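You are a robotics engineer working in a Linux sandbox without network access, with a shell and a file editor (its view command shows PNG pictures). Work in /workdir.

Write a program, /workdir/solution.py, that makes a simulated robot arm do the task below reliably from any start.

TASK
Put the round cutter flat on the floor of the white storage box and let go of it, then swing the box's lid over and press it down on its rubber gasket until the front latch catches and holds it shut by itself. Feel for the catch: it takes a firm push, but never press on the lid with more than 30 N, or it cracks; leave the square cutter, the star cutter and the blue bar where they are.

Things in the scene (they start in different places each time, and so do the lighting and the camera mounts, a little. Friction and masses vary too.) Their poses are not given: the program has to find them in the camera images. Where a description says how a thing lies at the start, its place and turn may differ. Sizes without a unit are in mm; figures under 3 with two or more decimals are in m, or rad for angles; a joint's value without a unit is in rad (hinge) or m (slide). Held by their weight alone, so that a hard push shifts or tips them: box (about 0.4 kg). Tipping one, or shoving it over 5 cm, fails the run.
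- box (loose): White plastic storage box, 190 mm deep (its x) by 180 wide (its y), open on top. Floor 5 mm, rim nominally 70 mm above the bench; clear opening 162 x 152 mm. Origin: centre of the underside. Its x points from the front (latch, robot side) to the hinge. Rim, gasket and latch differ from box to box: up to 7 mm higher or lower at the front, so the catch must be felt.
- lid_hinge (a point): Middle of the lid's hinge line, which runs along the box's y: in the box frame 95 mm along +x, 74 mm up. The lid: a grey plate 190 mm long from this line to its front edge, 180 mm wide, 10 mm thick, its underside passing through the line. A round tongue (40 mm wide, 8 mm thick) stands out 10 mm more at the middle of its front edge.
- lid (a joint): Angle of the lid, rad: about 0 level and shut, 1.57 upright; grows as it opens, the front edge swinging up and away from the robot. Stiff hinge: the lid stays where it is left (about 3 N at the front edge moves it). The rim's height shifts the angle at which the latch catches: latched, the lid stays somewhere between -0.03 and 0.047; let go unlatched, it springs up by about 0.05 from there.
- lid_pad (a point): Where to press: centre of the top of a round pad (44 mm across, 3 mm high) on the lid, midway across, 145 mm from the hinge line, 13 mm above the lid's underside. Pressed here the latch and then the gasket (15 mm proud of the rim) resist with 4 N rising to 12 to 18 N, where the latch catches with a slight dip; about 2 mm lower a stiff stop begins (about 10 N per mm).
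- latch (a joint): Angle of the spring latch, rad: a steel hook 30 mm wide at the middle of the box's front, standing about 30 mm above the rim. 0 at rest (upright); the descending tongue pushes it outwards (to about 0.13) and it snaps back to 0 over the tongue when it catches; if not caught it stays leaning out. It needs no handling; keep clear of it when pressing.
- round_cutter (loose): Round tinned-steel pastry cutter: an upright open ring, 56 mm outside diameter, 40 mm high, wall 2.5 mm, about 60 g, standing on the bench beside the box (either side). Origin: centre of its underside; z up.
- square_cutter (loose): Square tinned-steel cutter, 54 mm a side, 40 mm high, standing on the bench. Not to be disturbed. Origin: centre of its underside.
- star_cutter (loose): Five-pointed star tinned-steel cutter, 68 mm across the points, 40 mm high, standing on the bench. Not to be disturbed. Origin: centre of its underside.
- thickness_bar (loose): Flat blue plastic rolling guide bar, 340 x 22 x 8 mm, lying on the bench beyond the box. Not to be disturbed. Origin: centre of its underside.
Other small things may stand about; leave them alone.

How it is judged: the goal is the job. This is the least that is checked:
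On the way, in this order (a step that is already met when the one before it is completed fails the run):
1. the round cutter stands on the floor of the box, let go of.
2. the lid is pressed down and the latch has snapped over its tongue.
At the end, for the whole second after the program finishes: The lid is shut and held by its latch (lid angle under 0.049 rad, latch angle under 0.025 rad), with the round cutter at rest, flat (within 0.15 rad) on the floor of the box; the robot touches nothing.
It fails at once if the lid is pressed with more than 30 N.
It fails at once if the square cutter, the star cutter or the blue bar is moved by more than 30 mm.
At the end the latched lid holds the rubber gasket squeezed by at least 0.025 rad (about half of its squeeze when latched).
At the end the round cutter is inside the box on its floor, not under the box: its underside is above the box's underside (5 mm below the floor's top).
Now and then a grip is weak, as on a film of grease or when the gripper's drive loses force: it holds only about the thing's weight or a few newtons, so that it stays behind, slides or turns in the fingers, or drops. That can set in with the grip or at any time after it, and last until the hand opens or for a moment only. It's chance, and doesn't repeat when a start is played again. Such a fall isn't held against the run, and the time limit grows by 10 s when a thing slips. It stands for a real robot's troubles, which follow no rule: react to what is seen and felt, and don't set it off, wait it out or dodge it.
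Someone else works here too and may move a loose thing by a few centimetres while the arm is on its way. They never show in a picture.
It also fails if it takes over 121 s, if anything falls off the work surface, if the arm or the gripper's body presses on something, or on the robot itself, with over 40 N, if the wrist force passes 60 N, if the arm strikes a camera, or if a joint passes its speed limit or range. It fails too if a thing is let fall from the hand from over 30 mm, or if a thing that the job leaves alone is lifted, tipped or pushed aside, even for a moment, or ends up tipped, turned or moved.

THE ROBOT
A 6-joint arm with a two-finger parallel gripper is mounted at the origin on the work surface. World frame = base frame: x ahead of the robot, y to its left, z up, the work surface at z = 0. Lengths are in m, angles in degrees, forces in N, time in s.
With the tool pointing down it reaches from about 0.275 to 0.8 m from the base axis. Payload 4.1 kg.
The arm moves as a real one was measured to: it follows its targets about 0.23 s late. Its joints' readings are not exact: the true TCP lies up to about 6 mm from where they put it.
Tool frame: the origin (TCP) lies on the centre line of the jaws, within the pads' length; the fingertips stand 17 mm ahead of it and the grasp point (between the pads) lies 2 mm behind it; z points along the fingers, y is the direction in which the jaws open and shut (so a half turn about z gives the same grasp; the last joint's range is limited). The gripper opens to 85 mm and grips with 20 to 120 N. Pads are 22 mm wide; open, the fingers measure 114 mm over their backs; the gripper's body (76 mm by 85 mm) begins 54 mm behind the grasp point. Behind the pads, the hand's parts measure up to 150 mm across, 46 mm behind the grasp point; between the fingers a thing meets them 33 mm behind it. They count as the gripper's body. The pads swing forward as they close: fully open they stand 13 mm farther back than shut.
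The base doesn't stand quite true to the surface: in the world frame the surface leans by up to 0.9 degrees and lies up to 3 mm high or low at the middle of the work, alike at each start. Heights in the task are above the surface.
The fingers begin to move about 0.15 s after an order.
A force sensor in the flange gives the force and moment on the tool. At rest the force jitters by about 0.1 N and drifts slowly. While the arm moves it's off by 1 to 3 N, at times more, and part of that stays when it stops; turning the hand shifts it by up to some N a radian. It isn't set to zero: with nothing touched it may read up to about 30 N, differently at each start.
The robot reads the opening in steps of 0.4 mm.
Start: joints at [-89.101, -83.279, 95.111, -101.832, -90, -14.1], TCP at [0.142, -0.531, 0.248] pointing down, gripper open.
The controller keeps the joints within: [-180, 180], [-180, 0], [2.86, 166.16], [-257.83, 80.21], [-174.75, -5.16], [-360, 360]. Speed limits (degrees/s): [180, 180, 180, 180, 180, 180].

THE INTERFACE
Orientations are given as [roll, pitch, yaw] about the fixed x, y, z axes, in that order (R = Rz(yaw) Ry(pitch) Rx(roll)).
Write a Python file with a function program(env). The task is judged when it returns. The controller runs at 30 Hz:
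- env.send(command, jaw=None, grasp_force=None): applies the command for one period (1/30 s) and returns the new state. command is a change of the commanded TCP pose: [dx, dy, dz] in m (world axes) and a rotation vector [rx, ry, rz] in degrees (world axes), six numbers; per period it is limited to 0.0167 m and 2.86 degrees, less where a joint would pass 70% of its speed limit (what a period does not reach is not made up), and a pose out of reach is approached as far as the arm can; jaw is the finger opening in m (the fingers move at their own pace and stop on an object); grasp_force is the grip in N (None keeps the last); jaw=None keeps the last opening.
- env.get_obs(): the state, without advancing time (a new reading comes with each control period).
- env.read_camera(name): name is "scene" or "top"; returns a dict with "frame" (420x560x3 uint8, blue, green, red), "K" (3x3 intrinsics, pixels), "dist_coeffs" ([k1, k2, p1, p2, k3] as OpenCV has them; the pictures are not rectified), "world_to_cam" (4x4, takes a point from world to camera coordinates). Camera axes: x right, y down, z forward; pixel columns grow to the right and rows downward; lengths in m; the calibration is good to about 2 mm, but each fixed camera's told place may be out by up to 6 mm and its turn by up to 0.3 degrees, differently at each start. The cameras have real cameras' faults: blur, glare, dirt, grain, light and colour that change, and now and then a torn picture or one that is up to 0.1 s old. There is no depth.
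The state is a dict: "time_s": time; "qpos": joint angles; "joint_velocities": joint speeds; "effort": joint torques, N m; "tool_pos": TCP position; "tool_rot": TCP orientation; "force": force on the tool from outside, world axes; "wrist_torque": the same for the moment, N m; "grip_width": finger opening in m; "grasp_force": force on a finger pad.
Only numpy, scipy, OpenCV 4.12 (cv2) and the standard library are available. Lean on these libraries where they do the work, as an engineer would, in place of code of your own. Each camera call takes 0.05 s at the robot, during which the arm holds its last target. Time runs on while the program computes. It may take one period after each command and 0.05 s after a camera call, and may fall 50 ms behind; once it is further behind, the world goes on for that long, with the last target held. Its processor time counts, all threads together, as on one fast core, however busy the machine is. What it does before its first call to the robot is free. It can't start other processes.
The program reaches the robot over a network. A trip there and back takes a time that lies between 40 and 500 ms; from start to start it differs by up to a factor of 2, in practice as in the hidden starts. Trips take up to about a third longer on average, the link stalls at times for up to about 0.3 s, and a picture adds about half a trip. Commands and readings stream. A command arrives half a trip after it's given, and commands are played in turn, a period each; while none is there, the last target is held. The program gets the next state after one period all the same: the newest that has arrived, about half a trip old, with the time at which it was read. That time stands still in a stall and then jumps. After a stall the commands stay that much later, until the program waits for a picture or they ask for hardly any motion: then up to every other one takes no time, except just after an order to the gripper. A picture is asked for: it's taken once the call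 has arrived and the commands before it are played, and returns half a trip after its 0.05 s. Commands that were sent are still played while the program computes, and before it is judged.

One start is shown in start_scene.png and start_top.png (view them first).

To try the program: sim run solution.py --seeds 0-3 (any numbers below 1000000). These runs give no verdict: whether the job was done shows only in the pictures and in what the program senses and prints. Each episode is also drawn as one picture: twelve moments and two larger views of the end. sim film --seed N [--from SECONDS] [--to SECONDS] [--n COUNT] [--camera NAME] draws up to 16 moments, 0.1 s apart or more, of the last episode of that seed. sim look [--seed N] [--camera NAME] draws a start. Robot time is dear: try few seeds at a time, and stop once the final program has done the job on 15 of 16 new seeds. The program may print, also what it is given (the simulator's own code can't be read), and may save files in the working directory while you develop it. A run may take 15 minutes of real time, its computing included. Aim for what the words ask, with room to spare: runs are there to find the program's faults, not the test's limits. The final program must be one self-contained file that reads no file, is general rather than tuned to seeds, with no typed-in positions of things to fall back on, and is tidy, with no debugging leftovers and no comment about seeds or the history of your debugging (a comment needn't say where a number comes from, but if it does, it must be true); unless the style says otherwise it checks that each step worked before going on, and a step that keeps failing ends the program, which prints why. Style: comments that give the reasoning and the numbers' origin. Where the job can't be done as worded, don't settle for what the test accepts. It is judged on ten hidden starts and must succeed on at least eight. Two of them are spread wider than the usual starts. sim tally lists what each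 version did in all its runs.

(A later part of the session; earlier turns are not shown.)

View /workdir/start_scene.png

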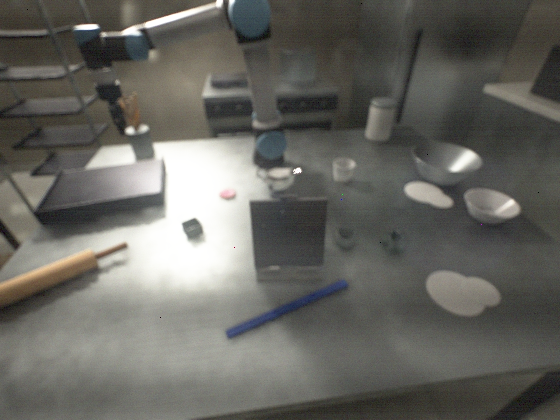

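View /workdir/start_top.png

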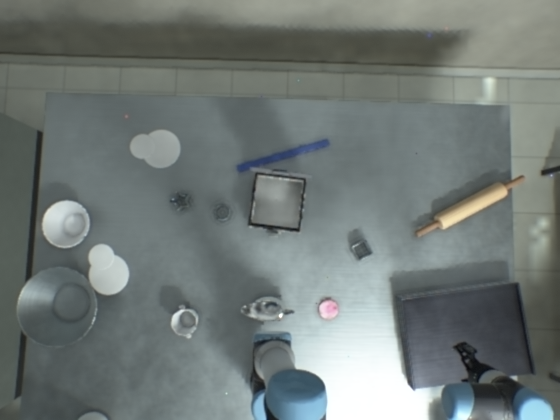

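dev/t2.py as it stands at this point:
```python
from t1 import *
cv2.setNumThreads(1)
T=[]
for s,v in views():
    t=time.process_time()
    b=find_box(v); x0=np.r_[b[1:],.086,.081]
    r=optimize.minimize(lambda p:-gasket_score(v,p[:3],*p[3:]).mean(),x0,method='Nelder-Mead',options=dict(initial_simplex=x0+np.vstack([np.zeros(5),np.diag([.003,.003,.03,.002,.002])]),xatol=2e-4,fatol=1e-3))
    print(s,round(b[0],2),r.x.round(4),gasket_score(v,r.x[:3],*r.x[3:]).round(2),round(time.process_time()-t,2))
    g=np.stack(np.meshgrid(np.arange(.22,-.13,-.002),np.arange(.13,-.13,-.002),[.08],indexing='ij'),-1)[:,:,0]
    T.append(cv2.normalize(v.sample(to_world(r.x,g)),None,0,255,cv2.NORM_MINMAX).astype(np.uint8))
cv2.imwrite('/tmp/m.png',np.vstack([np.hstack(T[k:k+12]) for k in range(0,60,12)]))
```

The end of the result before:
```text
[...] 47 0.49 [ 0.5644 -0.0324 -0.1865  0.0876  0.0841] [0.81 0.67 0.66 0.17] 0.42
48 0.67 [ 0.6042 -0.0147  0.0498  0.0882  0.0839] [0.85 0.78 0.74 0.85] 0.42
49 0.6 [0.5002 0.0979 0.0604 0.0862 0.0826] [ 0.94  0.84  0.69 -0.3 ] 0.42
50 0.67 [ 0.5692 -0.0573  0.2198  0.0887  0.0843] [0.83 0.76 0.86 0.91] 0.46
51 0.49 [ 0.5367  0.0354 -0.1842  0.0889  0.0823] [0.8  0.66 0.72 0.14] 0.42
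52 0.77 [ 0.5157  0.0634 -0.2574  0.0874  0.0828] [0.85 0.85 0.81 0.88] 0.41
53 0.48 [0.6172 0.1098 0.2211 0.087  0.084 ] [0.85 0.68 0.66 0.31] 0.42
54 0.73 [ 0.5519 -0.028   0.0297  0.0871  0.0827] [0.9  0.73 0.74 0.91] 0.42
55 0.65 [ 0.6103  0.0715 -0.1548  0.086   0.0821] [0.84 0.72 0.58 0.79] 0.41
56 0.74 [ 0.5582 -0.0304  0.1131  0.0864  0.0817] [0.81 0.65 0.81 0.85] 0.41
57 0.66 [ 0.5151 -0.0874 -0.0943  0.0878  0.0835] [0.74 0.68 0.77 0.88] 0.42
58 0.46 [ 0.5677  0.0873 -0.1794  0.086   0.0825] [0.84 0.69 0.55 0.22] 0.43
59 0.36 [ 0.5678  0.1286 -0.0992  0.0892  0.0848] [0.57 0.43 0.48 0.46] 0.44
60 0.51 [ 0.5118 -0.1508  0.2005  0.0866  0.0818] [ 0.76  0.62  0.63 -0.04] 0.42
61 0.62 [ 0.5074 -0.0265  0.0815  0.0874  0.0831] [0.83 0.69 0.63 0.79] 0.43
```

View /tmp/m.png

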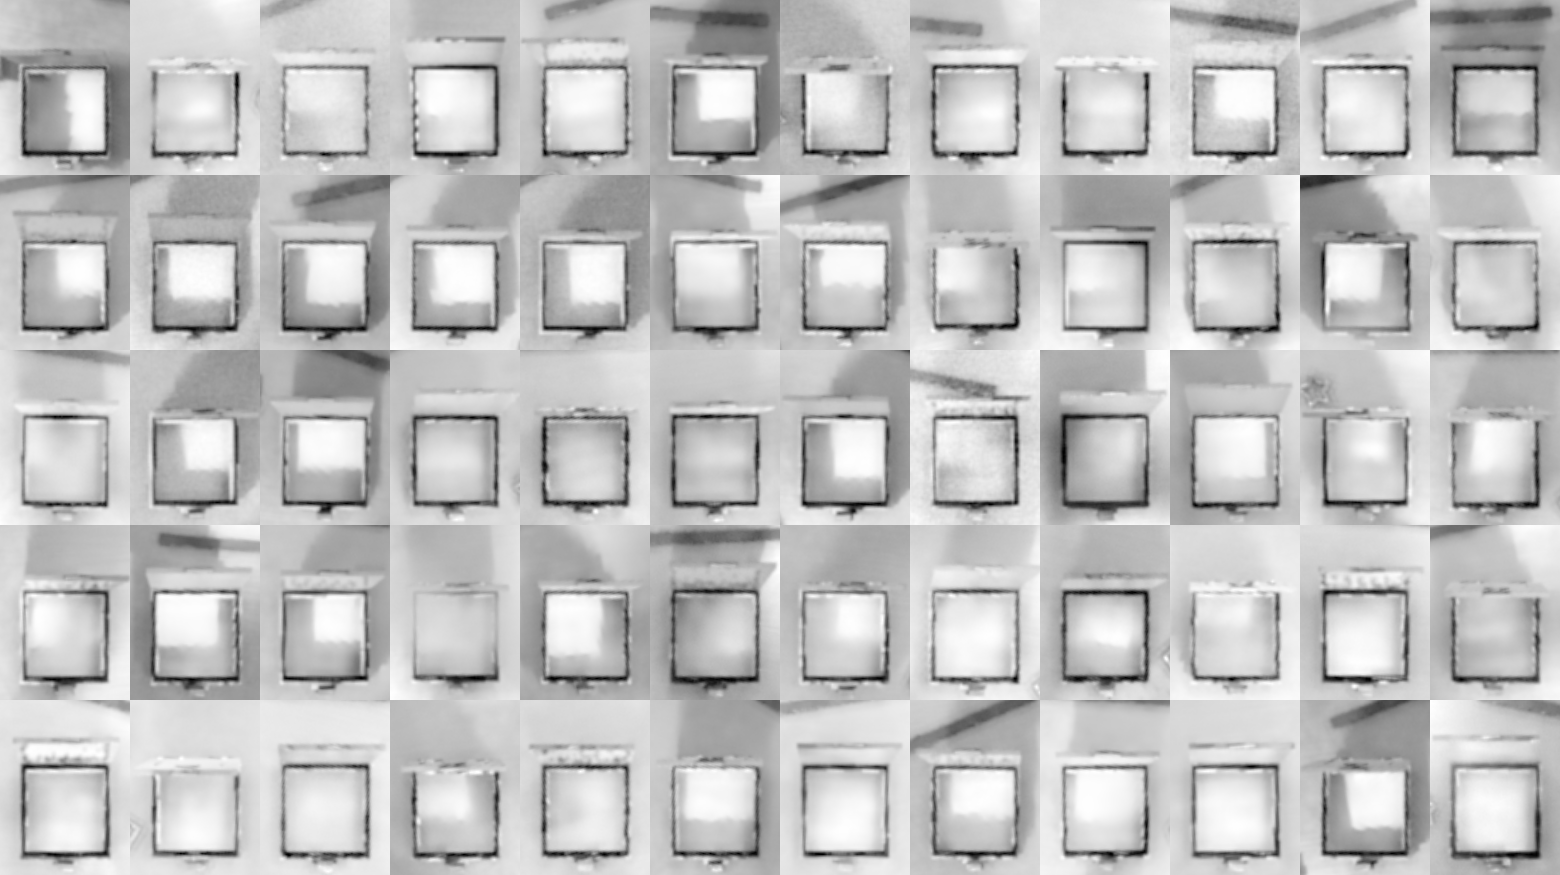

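```bash
cd /workdir; cat > solution.py <<'E'
"""Put the round cutter into the storage box, swing the lid over and latch it."""
from collections import deque

import cv2
import numpy as np
from scipy import fft, ndimage, optimize
from scipy.spatial.transform import Rotation

cv2.setNumThreads(1)

RATE = 30
UP = np.array([0.0, 0.0, 1.0])
CUTTER_DIAMETER, CUTTER_HEIGHT = 0.056, 0.040
HINGE = np.array([0.095, 0.0, 0.074])
JAW_OPEN = 0.085
TIP = 0.017

class Failure(Exception):
    pass

# ---------------------------------------------------------------- geometry

def box_to_world(box, points):
    p = np.asarray(points, float)
    c, s = np.cos(box[2]), np.sin(box[2])
    return np.stack([box[0] + c * p[..., 0] - s * p[..., 1],
                     box[1] + s * p[..., 0] + c * p[..., 1], p[..., 2]], -1)

def world_to_box(box, points):
    return box_to_world((0, 0, -box[2]), np.asarray(points) - [box[0], box[1], 0])

def lid_axes(angle):
    c, s = np.cos(angle), np.sin(angle)
    return np.array([[-c, 0, s], [0, 1, 0], [s, 0, c]])

def lid_to_world(box, angle, points):
    return box_to_world(box, HINGE + np.asarray(points) @ lid_axes(angle))

def tool_rotation(yaw, tilt=0.0):
    return Rotation.from_euler("xyz", [np.pi, -tilt, yaw])

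# ---------------------------------------------------------------- vision
CELL = 0.002
PLAN_CORNER, PLAN_SHAPE = np.array([0.24, -0.576]), (320, 576)

def cell_to_xy(index):
    return PLAN_CORNER + CELL * np.asarray(index)

PLAN_XY = cell_to_xy(np.moveaxis(np.indices(PLAN_SHAPE), 0, -1))

class View:
    def __init__(self, shots):
        self.K, self.dist, self.pose = (shots[0][k] for k in ("K", "dist_coeffs", "world_to_cam"))
        self.eye = np.linalg.inv(self.pose)[:3, 3]
        frames = np.array([shot["frame"] for shot in shots], np.float32)
        levels = frames.mean((1, 2, 3), keepdims=True)
        frames *= np.median(levels) / levels
        self.colour = np.median(frames, 0)
        self.log = np.log(cv2.cvtColor(self.colour, cv2.COLOR_BGR2GRAY) + 8)

    def project(self, points):
        cam = points @ self.pose[:3, :3].T + self.pose[:3, 3]
        xy = cam[..., :2] / cam[..., 2:]
        r2 = (xy ** 2).sum(-1, keepdims=True)
        k1, k2, _, _, k3 = self.dist
        return xy * (1 + r2 * (k1 + r2 * (k2 + r2 * k3))) * self.K[[0, 1], [0, 1]] + self.K[:2, 2]

    def at_pixels(self, uv):
        return ndimage.map_coordinates(self.log, [uv[..., 1], uv[..., 0]], order=1, mode="nearest")

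    def at(self, points):
        return self.at_pixels(self.project(points))

    def plan(self, height, image=None):
        uv = self.project(np.dstack([PLAN_XY, np.full(PLAN_SHAPE, height)])).astype(np.float32)
        return cv2.remap(self.log if image is None else image, uv, None, cv2.INTER_CUBIC, borderMode=cv2.BORDER_REPLICATE)

def line_field(plan):
    smooth = cv2.GaussianBlur(plan, (0, 0), 1.0)
    dx, dy, dxx, dyy, dxy = (cv2.Sobel(smooth, cv2.CV_32F, j, i) for i, j in ((1, 0), (0, 1), (2, 0), (0, 2), (1, 1)))
    field = ((dx + 1j * dy) / 8) ** 2 + (dxx - dyy + 2j * dxy) * (dxx + dyy) / 4
    energy = np.abs(field)
    return field / (energy + 4 * np.median(energy) + 0.15 * cv2.GaussianBlur(energy, (0, 0), 6))

def outline_spectrum(radii, corners, turn, width):
    start = np.resize(radii, corners) * np.exp(1j * (turn + 2 * np.pi * np.arange(corners) / corners))
    side = np.roll(start, -1) - start
    points = start + np.linspace(0.1, 0.9, 60 // corners)[:, None] * side
    normals = np.broadcast_to(-(side / abs(side)) ** 2, points.shape)
    span = np.arange(-22, 23)
    grid = CELL * (span[:, None] + 1j * span)
    weight = np.exp(-abs(grid[..., None] - points.ravel()) ** 2 / (2 * width ** 2))
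    kernel = np.zeros(PLAN_SHAPE, np.complex64)
    kernel[np.ix_(span, span)] = weight @ normals.ravel() / weight.sum()
    return fft.fft2(kernel).conj()

OUTLINES = {
    "round": [outline_spectrum([0.025], 60, 0, 0.004)],
    "square": [outline_spectrum([0.025 * 2 ** 0.5], 4, t, 0.004) for t in np.arange(12) * np.pi / 24],
    "star": [outline_spectrum([0.033, 0.016], 10, t, 0.003) for t in np.arange(10) * np.pi / 25],
}

def outline_scores(view):
    spectrum = fft.fft2(line_field(view.plan(0.034)))
    return {name: np.max([fft.ifft2(spectrum * k).real for k in kernels], 0) for name, kernels in OUTLINES.items()}

def best_place(score, allowed):
    index = np.unravel_index(np.where(allowed, score, -1).argmax(), PLAN_SHAPE)
    return cell_to_xy(index), score[index] if allowed[index] else -1

def distance_from(xy):
    return np.hypot(*np.moveaxis(PLAN_XY - xy, -1, 0))

def find_cutters(view, box):
    scores = outline_scores(view)
    colour = np.log(cv2.GaussianBlur(view.plan(0.02, view.colour), (0, 0), 5).clip(0) + 8)
    tint = colour - colour.mean(2, keepdims=True)
    grey = np.abs(tint - np.median(tint[::8, ::8], (0, 1))).max(2) < 0.12
    local = world_to_box(box, np.dstack([PLAN_XY, np.zeros(PLAN_SHAPE)]))
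    from_box = np.abs(local[..., :2]).max(2)
    free = grey & (distance_from(0) > 0.3) & (distance_from(0) < 0.85)
    rounder = scores["round"] > cv2.dilate(scores["square"], np.ones((7, 7)))
    found = {"round": best_place(scores["round"], free & rounder)}
    free &= (from_box > 0.11) & (distance_from(found["round"][0]) > 0.05)
    for name in ("square", "star"):
        found[name] = best_place(scores[name], free)
        free &= distance_from(found[name][0]) > 0.05
    return found

def gasket_outline(grow=0.0, count=24):
    x, y = 0.0865 + grow, 0.0825 + grow
    t, one = np.linspace(-0.9, 0.9, count), np.ones(count)
    sides = [(-x * one, y * t), (x * t, y * one), (x * t, -y * one), (x * one, y * t)]
    return np.array([np.c_[a, b, 0.08 * one] for a, b in sides])

GASKET_BANDS = np.array([gasket_outline(grow) for grow in (-0.009, 0, 0.009)])

def gasket_match(view, box):
    inner, middle, outer = view.at(box_to_world(box, GASKET_BANDS))
    return np.tanh(((inner + outer) / 2 - middle - abs(inner - outer) / 4).clip(0) / 0.6).mean(1)

def maximise(score, start, steps):
    simplex = start + np.vstack([np.zeros(len(steps)), np.diag(steps)])
    return optimize.minimize(lambda p: -score(p), start, method="Nelder-Mead",
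                             options={"initial_simplex": simplex, "xatol": 3e-4, "fatol": 1e-3}).x

def find_box(view):
    dark = np.tanh(cv2.morphologyEx(view.plan(0.08), cv2.MORPH_BLACKHAT, np.ones((9, 9))) / 0.6)
    dark = cv2.resize(dark, None, fx=0.5, fy=0.5, interpolation=cv2.INTER_AREA)
    candidates = []
    for yaw in np.radians(np.arange(-42, 43, 3)):
        cells = np.rint(box_to_world((0, 0, yaw), gasket_outline(count=40)) / (2 * CELL)).astype(int) + 32
        kernel = np.zeros((65, 65), np.float32)
        kernel[cells[..., 0], cells[..., 1]] = 1
        match = cv2.filter2D(dark, -1, kernel, borderType=cv2.BORDER_CONSTANT)
        index = np.array(np.unravel_index(match.argmax(), match.shape))
        candidates.append(np.r_[cell_to_xy(2 * index + 0.5), yaw])
    def score(box):
        return gasket_match(view, box).mean()
    box = maximise(score, max(candidates, key=score), [0.003, 0.003, 0.03])
    return box, gasket_match(view, box)

def lid_edge_strength(view, box, angle, slack):
    corners = view.project(lid_to_world(box, angle, [[0.01, 0.09, 0.007], [0.19, 0.09, 0.007], [0.19, -0.09, 0.007], [0.01, -0.09, 0.007]]))
    start, side = corners[:-1], np.diff(corners, axis=0)
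    length = np.linalg.norm(side, axis=1)
    normal = side[:, ::-1] * [1, -1] / length[:, None]
    shifts = np.mgrid[-slack:slack + 1, -slack:slack + 1].reshape(2, -1).T
    points = start + np.linspace(0.05, 0.95, 16)[:, None, None] * side + shifts[:, None, None]
    contrast = np.tanh((view.at_pixels(points + 1.5 * normal) - view.at_pixels(points - 1.5 * normal)) / 0.15)
    return (abs(contrast).mean(1) @ np.minimum(length, 50)).max() / 150

def find_lid_angle(top, scene, box, angles):
    scores = [lid_edge_strength(scene, box, a, 3) + 0.5 * lid_edge_strength(top, box, a, 1) for a in angles]
    return angles[np.argmax(scores)], max(scores)

# ---------------------------------------------------------------- clearance
HAND_BALLS = np.array(
    [[0, s * y, z, r] for s in (-1, 1) for y, z, r in ((0.049, -0.006, 0.012), (0.053, -0.027, 0.014), (0.058, -0.048, 0.018), (0.045, -0.075, 0.02))]
    + [[0, 0, z, 0.046] for z in (-0.095, -0.13, -0.17, -0.21, -0.256, -0.28)])

def arm_balls(pos, rot):
    axis = rot.apply(UP)
    wrist = pos - 0.256 * axis
    heading = np.arctan2(wrist[1], wrist[0]) - np.arcsin(0.133 / np.hypot(*wrist[:2]))
    left = np.array([-np.sin(heading), np.cos(heading), 0])
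    back = np.cross(left, axis)
    bend = wrist + 0.1 * back / np.linalg.norm(back)
    links = [(wrist + bend) / 2] + [bend - d * left for d in (0, 0.05, 0.1, 0.15)]
    return (np.vstack([pos + rot.apply(HAND_BALLS[:, :3]), links]), np.r_[HAND_BALLS[:, 3], [0.05] * len(links)])

def block_distance(points, low, high):
    outside = np.maximum(np.subtract(low, points), np.subtract(points, high))
    return np.linalg.norm(outside.clip(0), axis=-1) + outside.max(-1).clip(None, 0)

def clearance(pos, rot, box, lid, others):
    centres, radii = arm_balls(pos, rot)
    local = world_to_box(box, centres)
    gaps = [block_distance(local, (-0.095, -0.09, 0), (0.095, 0.09, 0.09)),
            block_distance(local, (-0.125, -0.02, 0), (-0.095, 0.02, 0.107)),
            block_distance((local - HINGE) @ lid_axes(lid).T, (0, -0.09, -0.005), (0.2, 0.09, 0.015))]
    for xy in others:
        gaps.append(np.maximum(np.linalg.norm(centres[:, :2] - xy, axis=1) - 0.038, centres[:, 2] - CUTTER_HEIGHT))
    return (np.min(gaps, 0) - radii).min()

# ---------------------------------------------------------------- motion
class Arm:
    def __init__(self, env):
        self.env = env
        self.state = env.get_obs()
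        self.forces = deque([self.state["force"]], maxlen=5)
        self.pos, self.rot = self.measured_pose()

    def measured_pose(self):
        return np.array(self.state["tool_pos"]), Rotation.from_euler("xyz", self.state["tool_rot"], degrees=True)

    def force(self):
        return np.mean(self.forces, 0)

    def step(self, pos, rot, **gripper):
        turn = (rot * self.rot.inv()).as_rotvec(degrees=True)
        self.state = self.env.send(np.r_[pos - self.pos, turn], **gripper)
        self.pos, self.rot = np.array(pos), rot
        self.forces.append(self.state["force"])

    def hold(self, seconds):
        for _ in range(round(seconds * RATE)):
            self.step(self.pos, self.rot)

    def sync(self):
        return self.env.read_camera("top")

    def settle(self, tolerance=0.0007):
        for _ in range(2 * RATE):
            self.step(self.pos, self.rot)
            if np.linalg.norm(self.state["tool_pos"] - self.pos) < tolerance and np.abs(self.state["joint_velocities"]).max() < 0.6:
                return True
        return False

    def move(self, *waypoints, rot=None, speed=0.3, stop=None):
        path = np.array([self.pos, *waypoints])
        along = np.r_[0, np.cumsum(np.linalg.norm(np.diff(path, axis=0), axis=1) + 1e-9)]
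        start = self.rot
        turn = np.zeros(3) if rot is None else (rot * start.inv()).as_rotvec()
        seconds = max(1.57 * along[-1] / speed, 1.57 * np.linalg.norm(turn) / 1.2, 0.4)
        count = int(seconds * RATE)
        for share in (1 - np.cos(np.linspace(0, np.pi, count + 1)[1:])) / 2:
            pos = np.array([np.interp(share * along[-1], along, axis) for axis in path.T])
            self.step(pos, Rotation.from_rotvec(share * turn) * start)
            if stop and stop():
                return False
        return True

    def feel_down(self, lowest, speed, limit=4.0):
        self.settle()
        self.hold(0.2)
        zero = self.force()
        while self.pos[2] > lowest:
            self.step(self.pos - UP * speed / RATE, self.rot)
            if self.state["force"][2] - zero[2] > limit:
                break
        else:
            self.settle()
            if self.force()[2] - zero[2] < limit:
                return False
        self.move(self.state["tool_pos"] + 0.001 * UP, speed=0.1)
        return True

    def grip(self, opening):
        self.step(self.pos, self.rot, jaw=opening, grasp_force=30.0)
        self.hold(0.8)
        widths = deque(maxlen=6)
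        for _ in range(2 * RATE):
            self.step(self.pos, self.rot)
            widths.append(self.state["grip_width"])
            if len(widths) == 6 and np.ptp(widths) < 0.0005:
                break
        return widths[-1]

    def look(self, camera, count=3):
        return View([self.env.read_camera(camera) for _ in range(count)])

# ---------------------------------------------------------------- the job
GRASP_HEIGHT = 0.032
TRAVEL_HEIGHT = 0.32
CARRY_HEIGHT = 0.165

def program(env):
    arm = Arm(env)
    top, scene = arm.look("top"), arm.look("scene", 2)
    box, q = find_box(top)
    lid, ql = find_lid_angle(top, scene, box, np.arange(1.2, 2.2, 0.02))
    found = find_cutters(top, box)
    print(box, q, lid, ql, found)
    xy = found["round"][0]
    others = [found[n][0] for n in ("square", "star")]
    yaws = np.radians(np.arange(-90, 90, 10))
    gaps = [min(0.03, clearance(np.r_[xy, GRASP_HEIGHT], tool_rotation(y), box, lid, others)) - 0.001 * abs(y) for y in yaws]
    yaw = yaws[np.argmax(gaps)]
    print("yaw", yaw, max(gaps))
    rot = tool_rotation(yaw)
    look = np.r_[xy - [0.10, 0], 0.17]
    arm.move(np.r_[arm.pos[:2], TRAVEL_HEIGHT], [0.38, -0.38, TRAVEL_HEIGHT], np.r_[look[:2], TRAVEL_HEIGHT], look, rot=rot, speed=0.4)
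    arm.settle()
    top = arm.look("top")
    found = find_cutters(top, box)
    print(found, find_box(top))
    xy = found["round"][0]
    arm.move(np.r_[xy, 0.15], np.r_[xy, 0.058])
    print("hit", arm.feel_down(GRASP_HEIGHT, 0.008))
    print("width", arm.grip(0.0))
    arm.move(np.r_[xy, CARRY_HEIGHT])
    arm.settle()
    print("width", arm.state["grip_width"], find_box(arm.look("top")))
    place = box_to_world(box, [0, 0, CARRY_HEIGHT])
    side = world_to_box(box, arm.pos)
    place_yaw = min((box[2] + s * np.radians(48) for s in (-1, 1)), key=lambda y: abs(y - yaw))
    arm.move(box_to_world(box, [0, side[1], CARRY_HEIGHT]), place, rot=tool_rotation(place_yaw))
    arm.move(np.r_[place[:2], GRASP_HEIGHT + 0.03], speed=0.12)
    print("floor", arm.feel_down(GRASP_HEIGHT - 0.012, 0.008), arm.pos)
    arm.grip(0.072)
    arm.move(np.r_[place[:2], TRAVEL_HEIGHT])
    away = box_to_world(box, [-0.19, 0, TRAVEL_HEIGHT])
    arm.move(away, rot=tool_rotation(box[2], 0.35))
    arm.grip(0.0)
    top, scene = arm.look("top"), arm.look("scene", 2)
    box2, q = find_box(top)
    print(box2, q, find_lid_angle(top, scene, box2, np.arange(1.2, 2.2, 0.02)), find_cutters(top, box2)["round"], place)
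    box = box2
    def pose(angle):
        share = np.clip((angle - 0.5) / (lid + 0.15 - 0.5), 0, 1)
        tilt = 0.35 * share
        rot = tool_rotation(box[2], tilt)
        tip = lid_to_world(box, angle, [0.145 + 0.033 * share, 0, 0.013 + 0.011 * np.sin(angle)])
        return tip - TIP * rot.apply(UP), rot
    pos, rot = pose(lid + 0.25)
    arm.move(np.r_[pos[:2], TRAVEL_HEIGHT], pos, rot=rot)
    arm.settle()
    for a in np.arange(lid + 0.25, 0.28, -0.35 / RATE):
        arm.step(*pose(a))
    arm.settle()
    back = arm.pos.copy()
    arm.move(back + 0.04 * UP, box_to_world(box, [-0.2, 0, 0.22]))
    arm.settle()
    top, scene = arm.look("top"), arm.look("scene", 2)
    arm.move(back + 0.04 * UP, back + 0.01 * UP)
    arm.settle(); arm.hold(0.3)
    zero = arm.force(); a = 0.35; f = 0
    while f < 21 and a > -0.12:
        a -= min(0.003, (25 - f) / 10000) / 0.145 if f > 2.5 else 0.004 / 0.145
        arm.move(pose(a)[0]); arm.hold(0.55)
        f = (arm.force() - zero)[2]
        print(round(a, 3), round(arm.pos[2], 4), round(arm.state["tool_pos"][2], 4), (arm.force() - zero).round(1))
    for k in range(90):
        arm.step(arm.pos + UP * 0.005 / RATE, arm.rot)
    arm.move(arm.pos + 0.06 * UP, box_to_world(box, [-0.2, 0, 0.22]))
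    arm.settle()
    top, scene = arm.look("top"), arm.look("scene", 2)
E
cat > dev/rec.py <<'E'

import pickle as _pk, time as _tm
_program = program
class _Rec:
    def __init__(s, env): s.env=env; s.log=[]; s.pics=[]
    def get_obs(s): return s.env.get_obs()
    def send(s, c, **k):
        o=s.env.send(c, **k); s.log.append((np.array(c),k,o)); return o
    def read_camera(s, n):
        r=s.env.read_camera(n); s.pics.append((len(s.log),n,r)); return r
def program(env):
    r=_Rec(env)
    try: _program(r)
    finally: _pk.dump((r.log,r.pics),open(f'data/run_{_tm.time_ns()}.pkl','wb'))
E
cat > dev/go.sh <<'E'
#!/bin/bash
# usage: go.sh seed...   (recorded runs, one pickle per seed)
cd /workdir; cat ${SRC:-solution.py} dev/rec.py > dev/recorded.py
for s in "$@"; do sim run dev/recorded.py --seeds $s; mv $(ls data/run_* | tail -1) data/s$s.pkl; done
E
chmod +x dev/go.sh
cat > dev/t3.py <<'E'
import sys; sys.path.insert(0,'.')
from solution import *
import pickle,glob,time
caps=[pickle.load(open(f,'rb')) for f in sorted(glob.glob('data/cap*'))]
for s in range(2):
    t0=time.process_time()
    top,sc=View(caps[s]['top'][:3]),View(caps[s]['scene'][:2]);t1=time.process_time()
    box,q=find_box(top);t2=time.process_time()
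    l=find_lid_angle(top,sc,box,np.arange(1.2,2.2,.02));t3=time.process_time()
    c=find_cutters(top,box);t4=time.process_time()
    print(box,q,l,c,np.diff([t0,t1,t2,t3,t4]))
    print(np.array([[a,lid_edge_strength(sc,box,a,3),lid_edge_strength(top,box,a,1)] for a in np.arange(1.3,2.1,.04)]).T.round(2))
print(arm_balls(np.array([0.142,-0.531,0.248]),tool_rotation(np.radians(-75)))[0][-6:], tool_rotation(0,.3).apply(UP))
E
python3 dev/t3.py
```

```text
[0.52953306 0.16126136 0.22054254] [0.8249545  0.64458436 0.5240399  0.505394  ] (np.float64(1.4800000000000002), np.float64(1.093388568421468)) {'round': (array([0.366, 0.41 ]), np.float32(0.7770303)), 'square': (array([0.586, 0.348]), np.float32(0.709635)), 'star': (array([ 0.462, -0.296]), np.float32(0.38941616))} [0.24349657 0.44356628 0.03221228 0.16247913]
[[1.3  1.34 1.38 1.42 1.46 1.5  1.54 1.58 1.62 1.66 1.7  1.74 1.78 1.82
  1.86 1.9  1.94 1.98 2.02 2.06]
 [0.63 0.73 0.76 0.85 0.92 0.92 0.88 0.79 0.69 0.66 0.48 0.45 0.4  0.34
  0.34 0.34 0.28 0.23 0.26 0.28]
 [0.32 0.32 0.3  0.26 0.28 0.32 0.22 0.11 0.09 0.09 0.09 0.09 0.09 0.08
  0.08 0.09 0.11 0.13 0.13 0.12]]
[ 0.5241395  -0.07160935 -0.24280304] [0.8145475  0.46967173 0.7916379  0.26239294] (np.float64(1.32), np.float64(1.0538554804138833)) {'round': (array([ 0.51 , -0.232]), np.float32(0.65631956)), 'square': (array([0.484, 0.292]), np.float32(0.55923516)), 'star': (array([0.618, 0.272]), np.float32(0.45545053))} [0.0589171  0.39101574 0.03078308 0.1450579 ]
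[[1.3  1.34 1.38 1.42 1.46 1.5  1.54 1.58 1.62 1.66 1.7  1.74 1.78 1.82
  1.86 1.9  1.94 1.98 2.02 2.06]
 [0.9  0.92 0.91 0.9  0.84 0.66 0.65 0.64 0.57 0.53 0.44 0.38 0.36 0.37
  0.35 0.34 0.34 0.33 0.3  0.29]
 [0.29 0.27 0.28 0.25 0.18 0.08 0.05 0.04 0.03 0.03 0.04 0.04 0.04 0.04
  0.06 0.06 0.06 0.06 0.06 0.06]]
[[ 0.142      -0.531       0.528     ]
 [ 0.14115445 -0.48100715  0.504     ]
 [ 0.14030891 -0.4310143   0.504     ]
 [ 0.09031606 -0.43185985  0.504     ]
 [ 0.04032321 -0.43270539  0.504     ]
 [-0.00966964 -0.43355094  0.504     ]] [ 2.95520207e-01 -1.22464680e-16 -9.55336489e-01]
```

```bash
cd /workdir; python3 - <<'E'
s=open('solution.py').read()
s=s.replace("tool_rotation(y), box","tool_rotation(y, 0.2), box").replace("rot = tool_rotation(yaw)\n","rot = tool_rotation(yaw, 0.2)\n").replace("tool_rotation(place_yaw))","tool_rotation(place_yaw, 0.2))").replace("radians(48)","radians(35)").replace("box_to_world(box, [0, 0, CARRY_HEIGHT])","box_to_world(box, [-0.012, 0, CARRY_HEIGHT])").replace("[0, side[1]","[-0.012, side[1]").replace("grip(0.072)","grip(0.068)").replace("arm.move(np.r_[place[:2], TRAVEL_HEIGHT])","arm.move(place, box_to_world(box, [-0.1, 0, 0.2]))").replace("1.2, 2.2","1.0, 2.2")
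open('solution.py','w').write(s)
E
dev/go.sh 3; ls pics
```

```text
seed 3: ran (74.08 s, 1.33 s of it while the program computed)
  peaks (forces smoothed over 0.04 s; joint_speed as a share of its limit): {'wrist_N': 40.75, 'joint_speed': 0.33}; upsets: ['round_cutter was moved 25 mm at 6.6 s']
  printed:
    [0.54408616 0.01763002 0.03870544] [0.8360319  0.59660417 0.81248003 0.8604321 ] 1.6200000000000006 1.0881223520468968 {'round': (array([0.5  , 0.346]), np.float32(0.75591516)), 'square': (array([ 0.498, -0.308]), np.float32(0.52994645)), 'star': (array([0.476, 0.246]), np.float32(0.4012527))}
    yaw 1.0471975511965976 0.0289528024488034
    {'round': (array([0.49 , 0.364]), np.float32(0.7263334)), 'square': (array([ 0.498, -0.308]), np.float32(0.5529021)), 'star': (array([0.476, 0.248]), np.float32(0.4517019))} (array([0.54420164, 0.01778205, 0.03744624]), array([0.8440943, 0.7330592, 0.6492633, 0.9129165], dtype=float32))
    hit False
    width 0.055695
    width 0.055695 (array([0.54420323, 0.01738812, 0.04295269]), array([0.8437848 , 0.6458681 , 0.62032306, 0.8674557 ], dtype=float32))
    floor True [0.53208127 0.01717717 0.03641634]
    [0.54425175 0.01768317 0.03808161] [0.88528115 0.6353686  0.7302291  0.8505017 ] (np.float64(1.6000000000000005), np.float64(1.0550468449375774)) (array([0.542, 0.018]), np.float32(0.541221)) [0.53209515 0.01716567 0.165     ]
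    0.322 0.1526 0.1529 [-0.2  0.3  0. ]
    0.295 0.1486 0.1489 [ 0.1 -0.1  0.1]
    0.267 0.1446 0.145 [0.8 0.2 0.4]
    0.24 0.1406 0.141 [ 0.7  0.3 -0. ]
    0.212 0.1365 0.1369 [0.5 0.5 0.7]
    0.184 0.1324 0.1328 [0.8 0.1 0.1]
    0.157 0.1282 0.1286 [0.9 0.1 0.8]
    0.129 0.124 0.1244 [0.6 0.1 0.8]
    0.102 0.1198 0.1202 [ 0.9 -0.1  0.1]
    0.074 0.1155 0.1161 [1.  0.6 3.2]
    0.059 0.1132 0.1137 [0.9 0.5 4. ]
    0.045 0.1109 0.1118 [-1.3  1.3 10.3]
    0.034 0.1094 0.1102 [-1.5  1.1 10.9]
    0.025 0.1079 0.1087 [-1.9  1.3 12.2]
    0.016 0.1065 0.1074 [-3.   1.8 14.4]
    0.009 0.1054 0.1063 [-3.5  1.6 15.1]
    0.002 0.1043 0.1052 [-3.   1.6 13.8]
    -0.006 0.1031 0.1043 [-6.2  2.  20.1]
    -0.009 0.1026 0.1038 [-6.6  2.  21. ]
seed 3 drawn, picture: /workdir/pics/film_3_3.png
1 run
film_3_3.png
look_1.png
look_10.png
look_11.png
look_12.png
look_2.png
look_3.png
look_4.png
look_5.png
look_6.png
look_7.png
look_8.png
look_9.png
```

View /workdir/pics/film_3_3.png

```bash
cd /workdir; cat > dev/plot.py <<'E'
import sys,pickle,numpy as np,cv2
log,pics=pickle.load(open(f'data/s{sys.argv[1]}.pkl','rb'))
t=np.array([o['time_s'] for _,_,o in log]);F=np.array([o['force'] for _,_,o in log]);F-=F[0]
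P=np.array([o['tool_pos'] for _,_,o in log]);C=P[0]+np.cumsum([c[:3] for c,_,_ in log],0);W=np.array([[o['grip_width'],o['grasp_force']/1000] for _,_,o in log])
a,b=(float(sys.argv[2]),float(sys.argv[3])) if len(sys.argv)>2 else (0,t[-1])
m=(t>=a)&(t<=b)
def panel(Y):
    im=np.full((260,1800,3),255,np.uint8);lo,hi=Y[m].min(),Y[m].max()+1e-9
    for x in np.arange(np.ceil(a),b,max(1,int((b-a)/30))):
        u=int((x-a)/(b-a)*1799);cv2.line(im,(u,0),(u,259),(220,)*3);cv2.putText(im,'%d'%x,(u,255),0,.4,0)
    for y in np.linspace(lo,hi,6):
        v=int(245-(y-lo)/(hi-lo)*235);cv2.line(im,(0,v),(1799,v),(220,)*3);cv2.putText(im,'%.4g'%y,(0,v),0,.4,0)
    for k in range(Y.shape[1]):
        cv2.polylines(im,[np.c_[(t[m]-a)/(b-a)*1799,245-(Y[m,k]-lo)/(hi-lo)*235].astype(np.int32)],False,[(0,0,255),(0,160,0),(255,0,0)][k])
    return im
cv2.imwrite('/tmp/p.png',np.vstack([panel(F),panel(np.c_[P[:,2],C[:,2]]),panel((C-P).clip(-.008,.008)),panel(W)]))
I=[];last=None
for n,c,r in pics:
    if (n,c)!=last: I.append(cv2.resize(cv2.normalize(r['frame'][110:350,130:430],None,0,255,cv2.NORM_MINMAX),None,fx=1.6,fy=1.6,interpolation=cv2.INTER_CUBIC))
    last=(n,c)
I+=[I[0]*0]*(-len(I)%4)
cv2.imwrite('/tmp/m.png',np.vstack([np.hstack(I[k:k+4]) for k in range(0,len(I),4)]))
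E
python3 dev/plot.py 3
```

View /tmp/p.png

View /tmp/m.png

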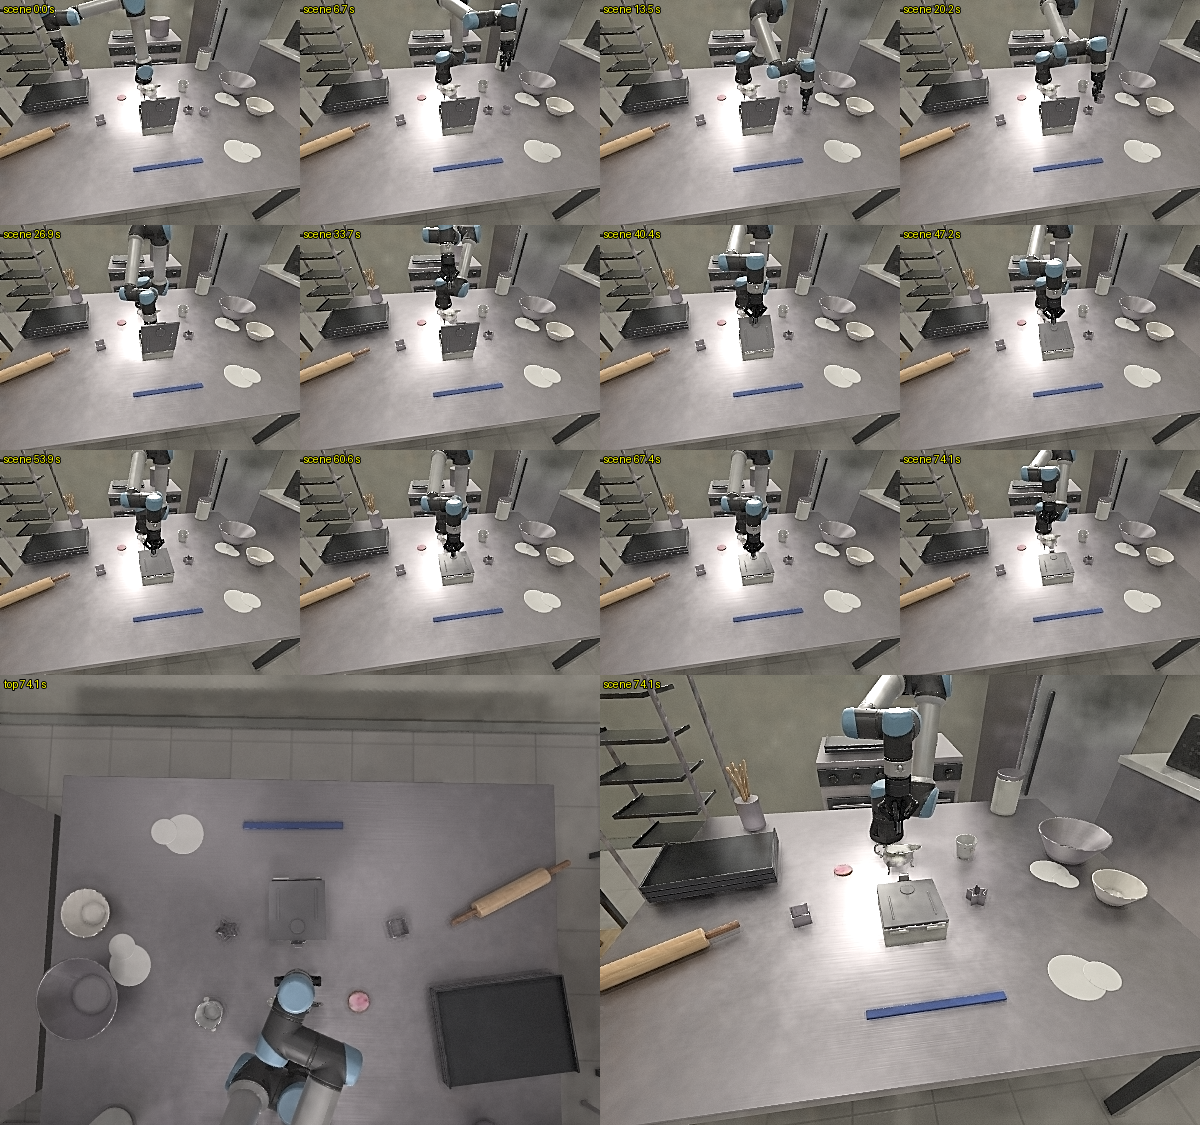

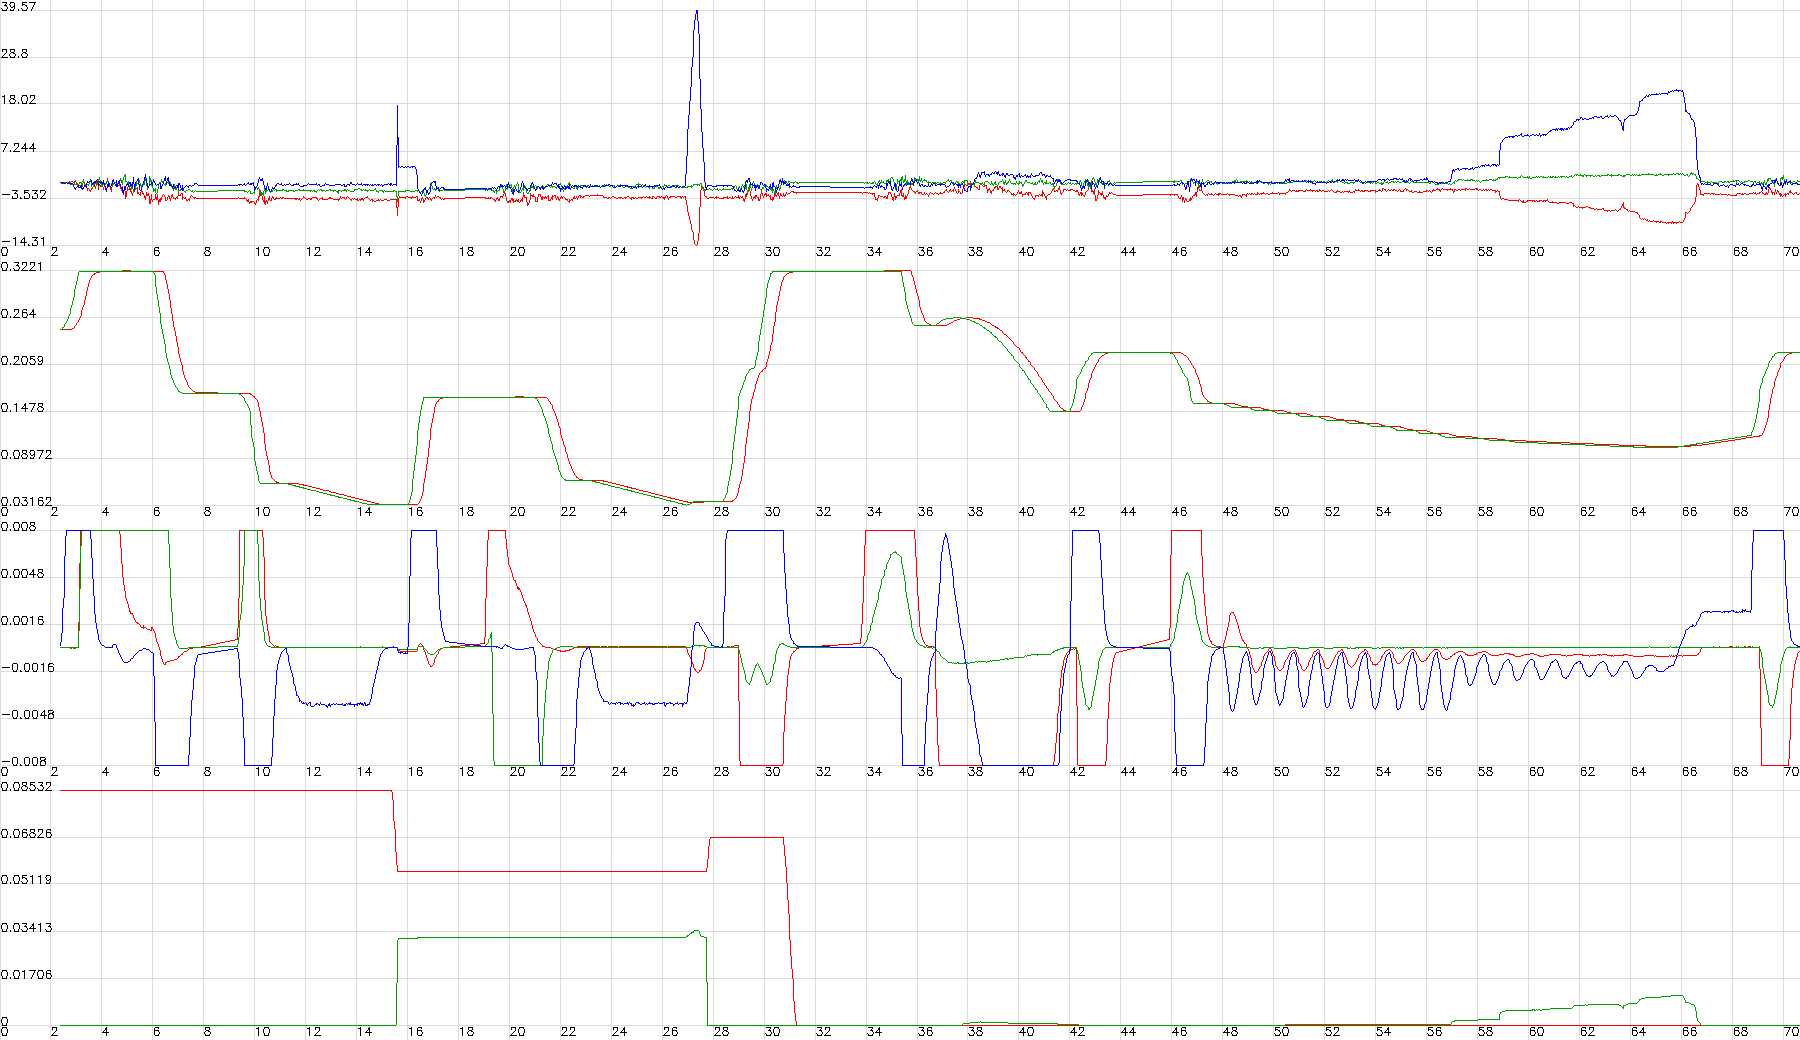

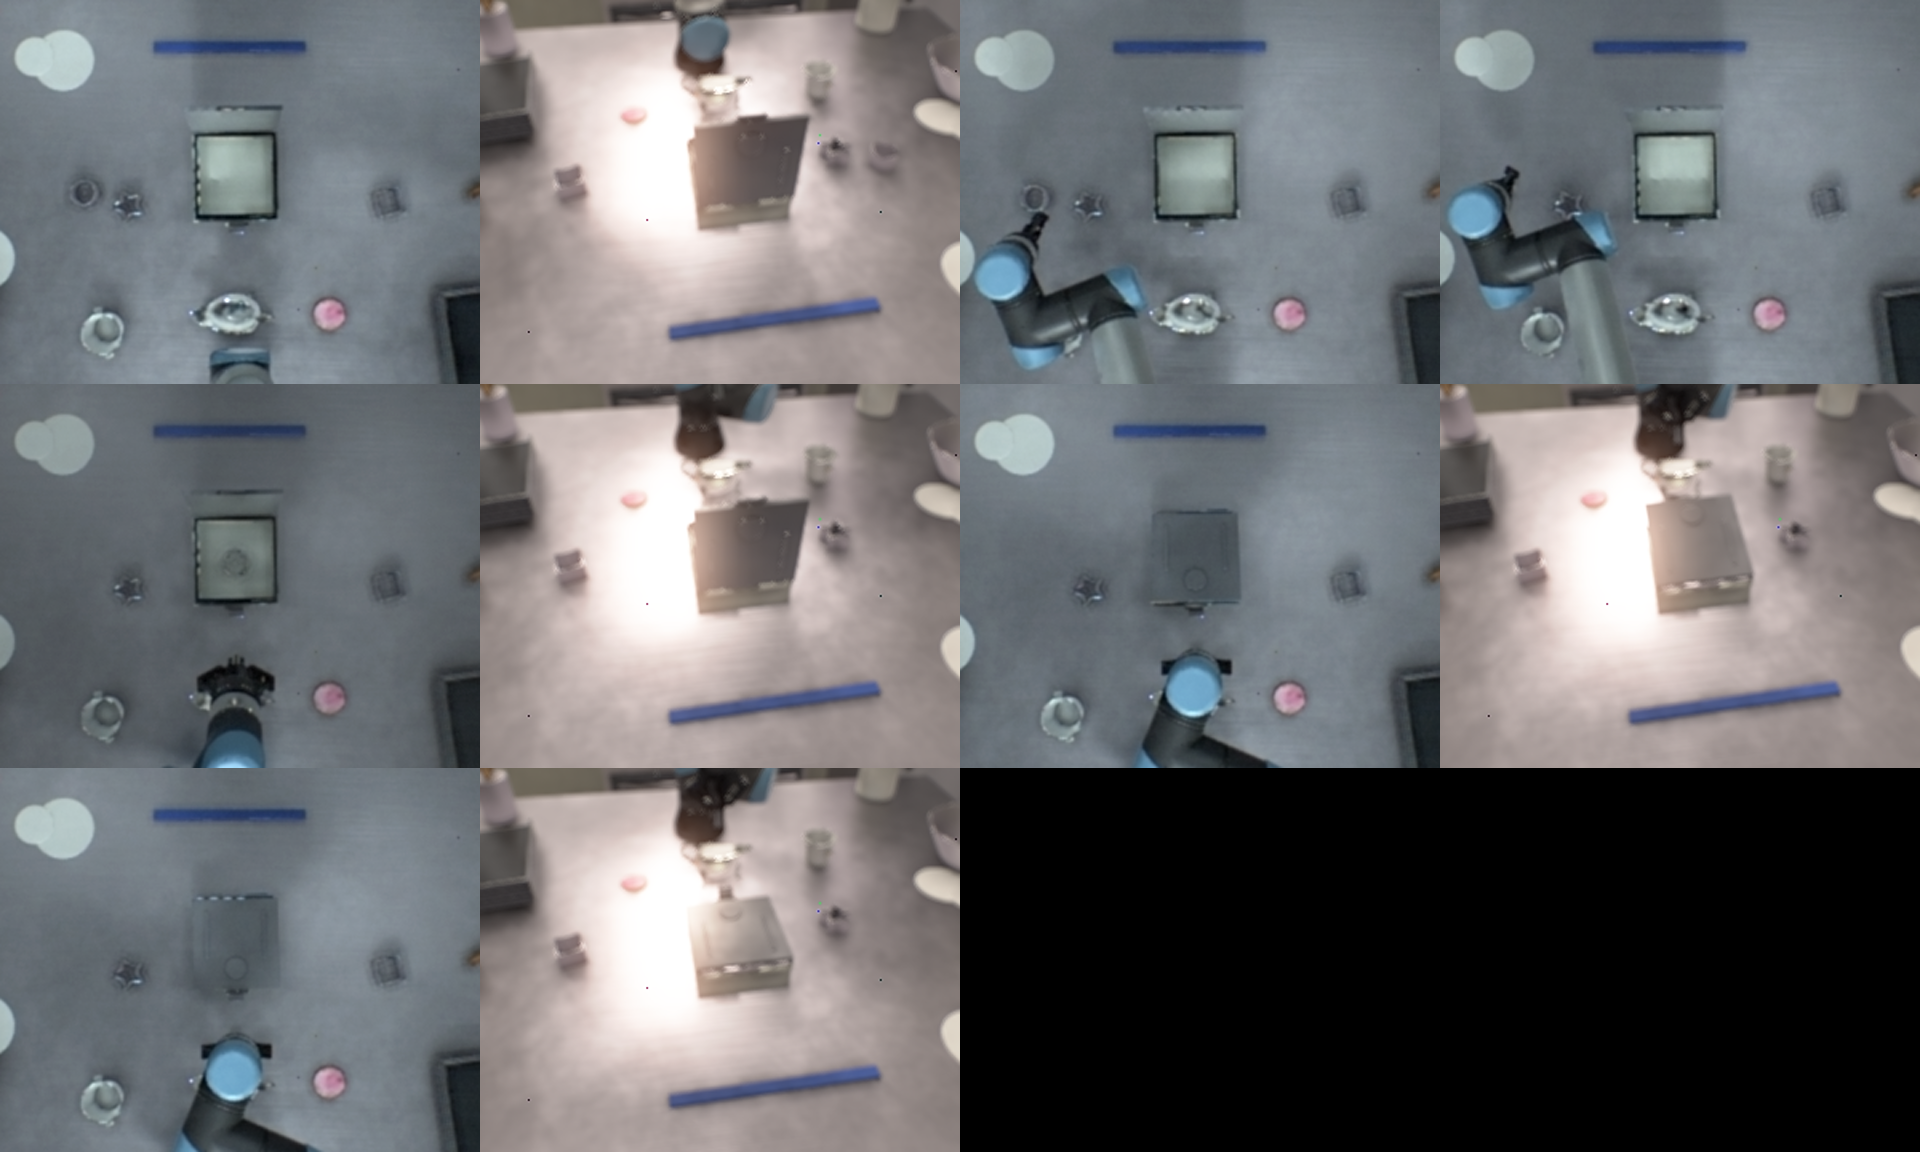

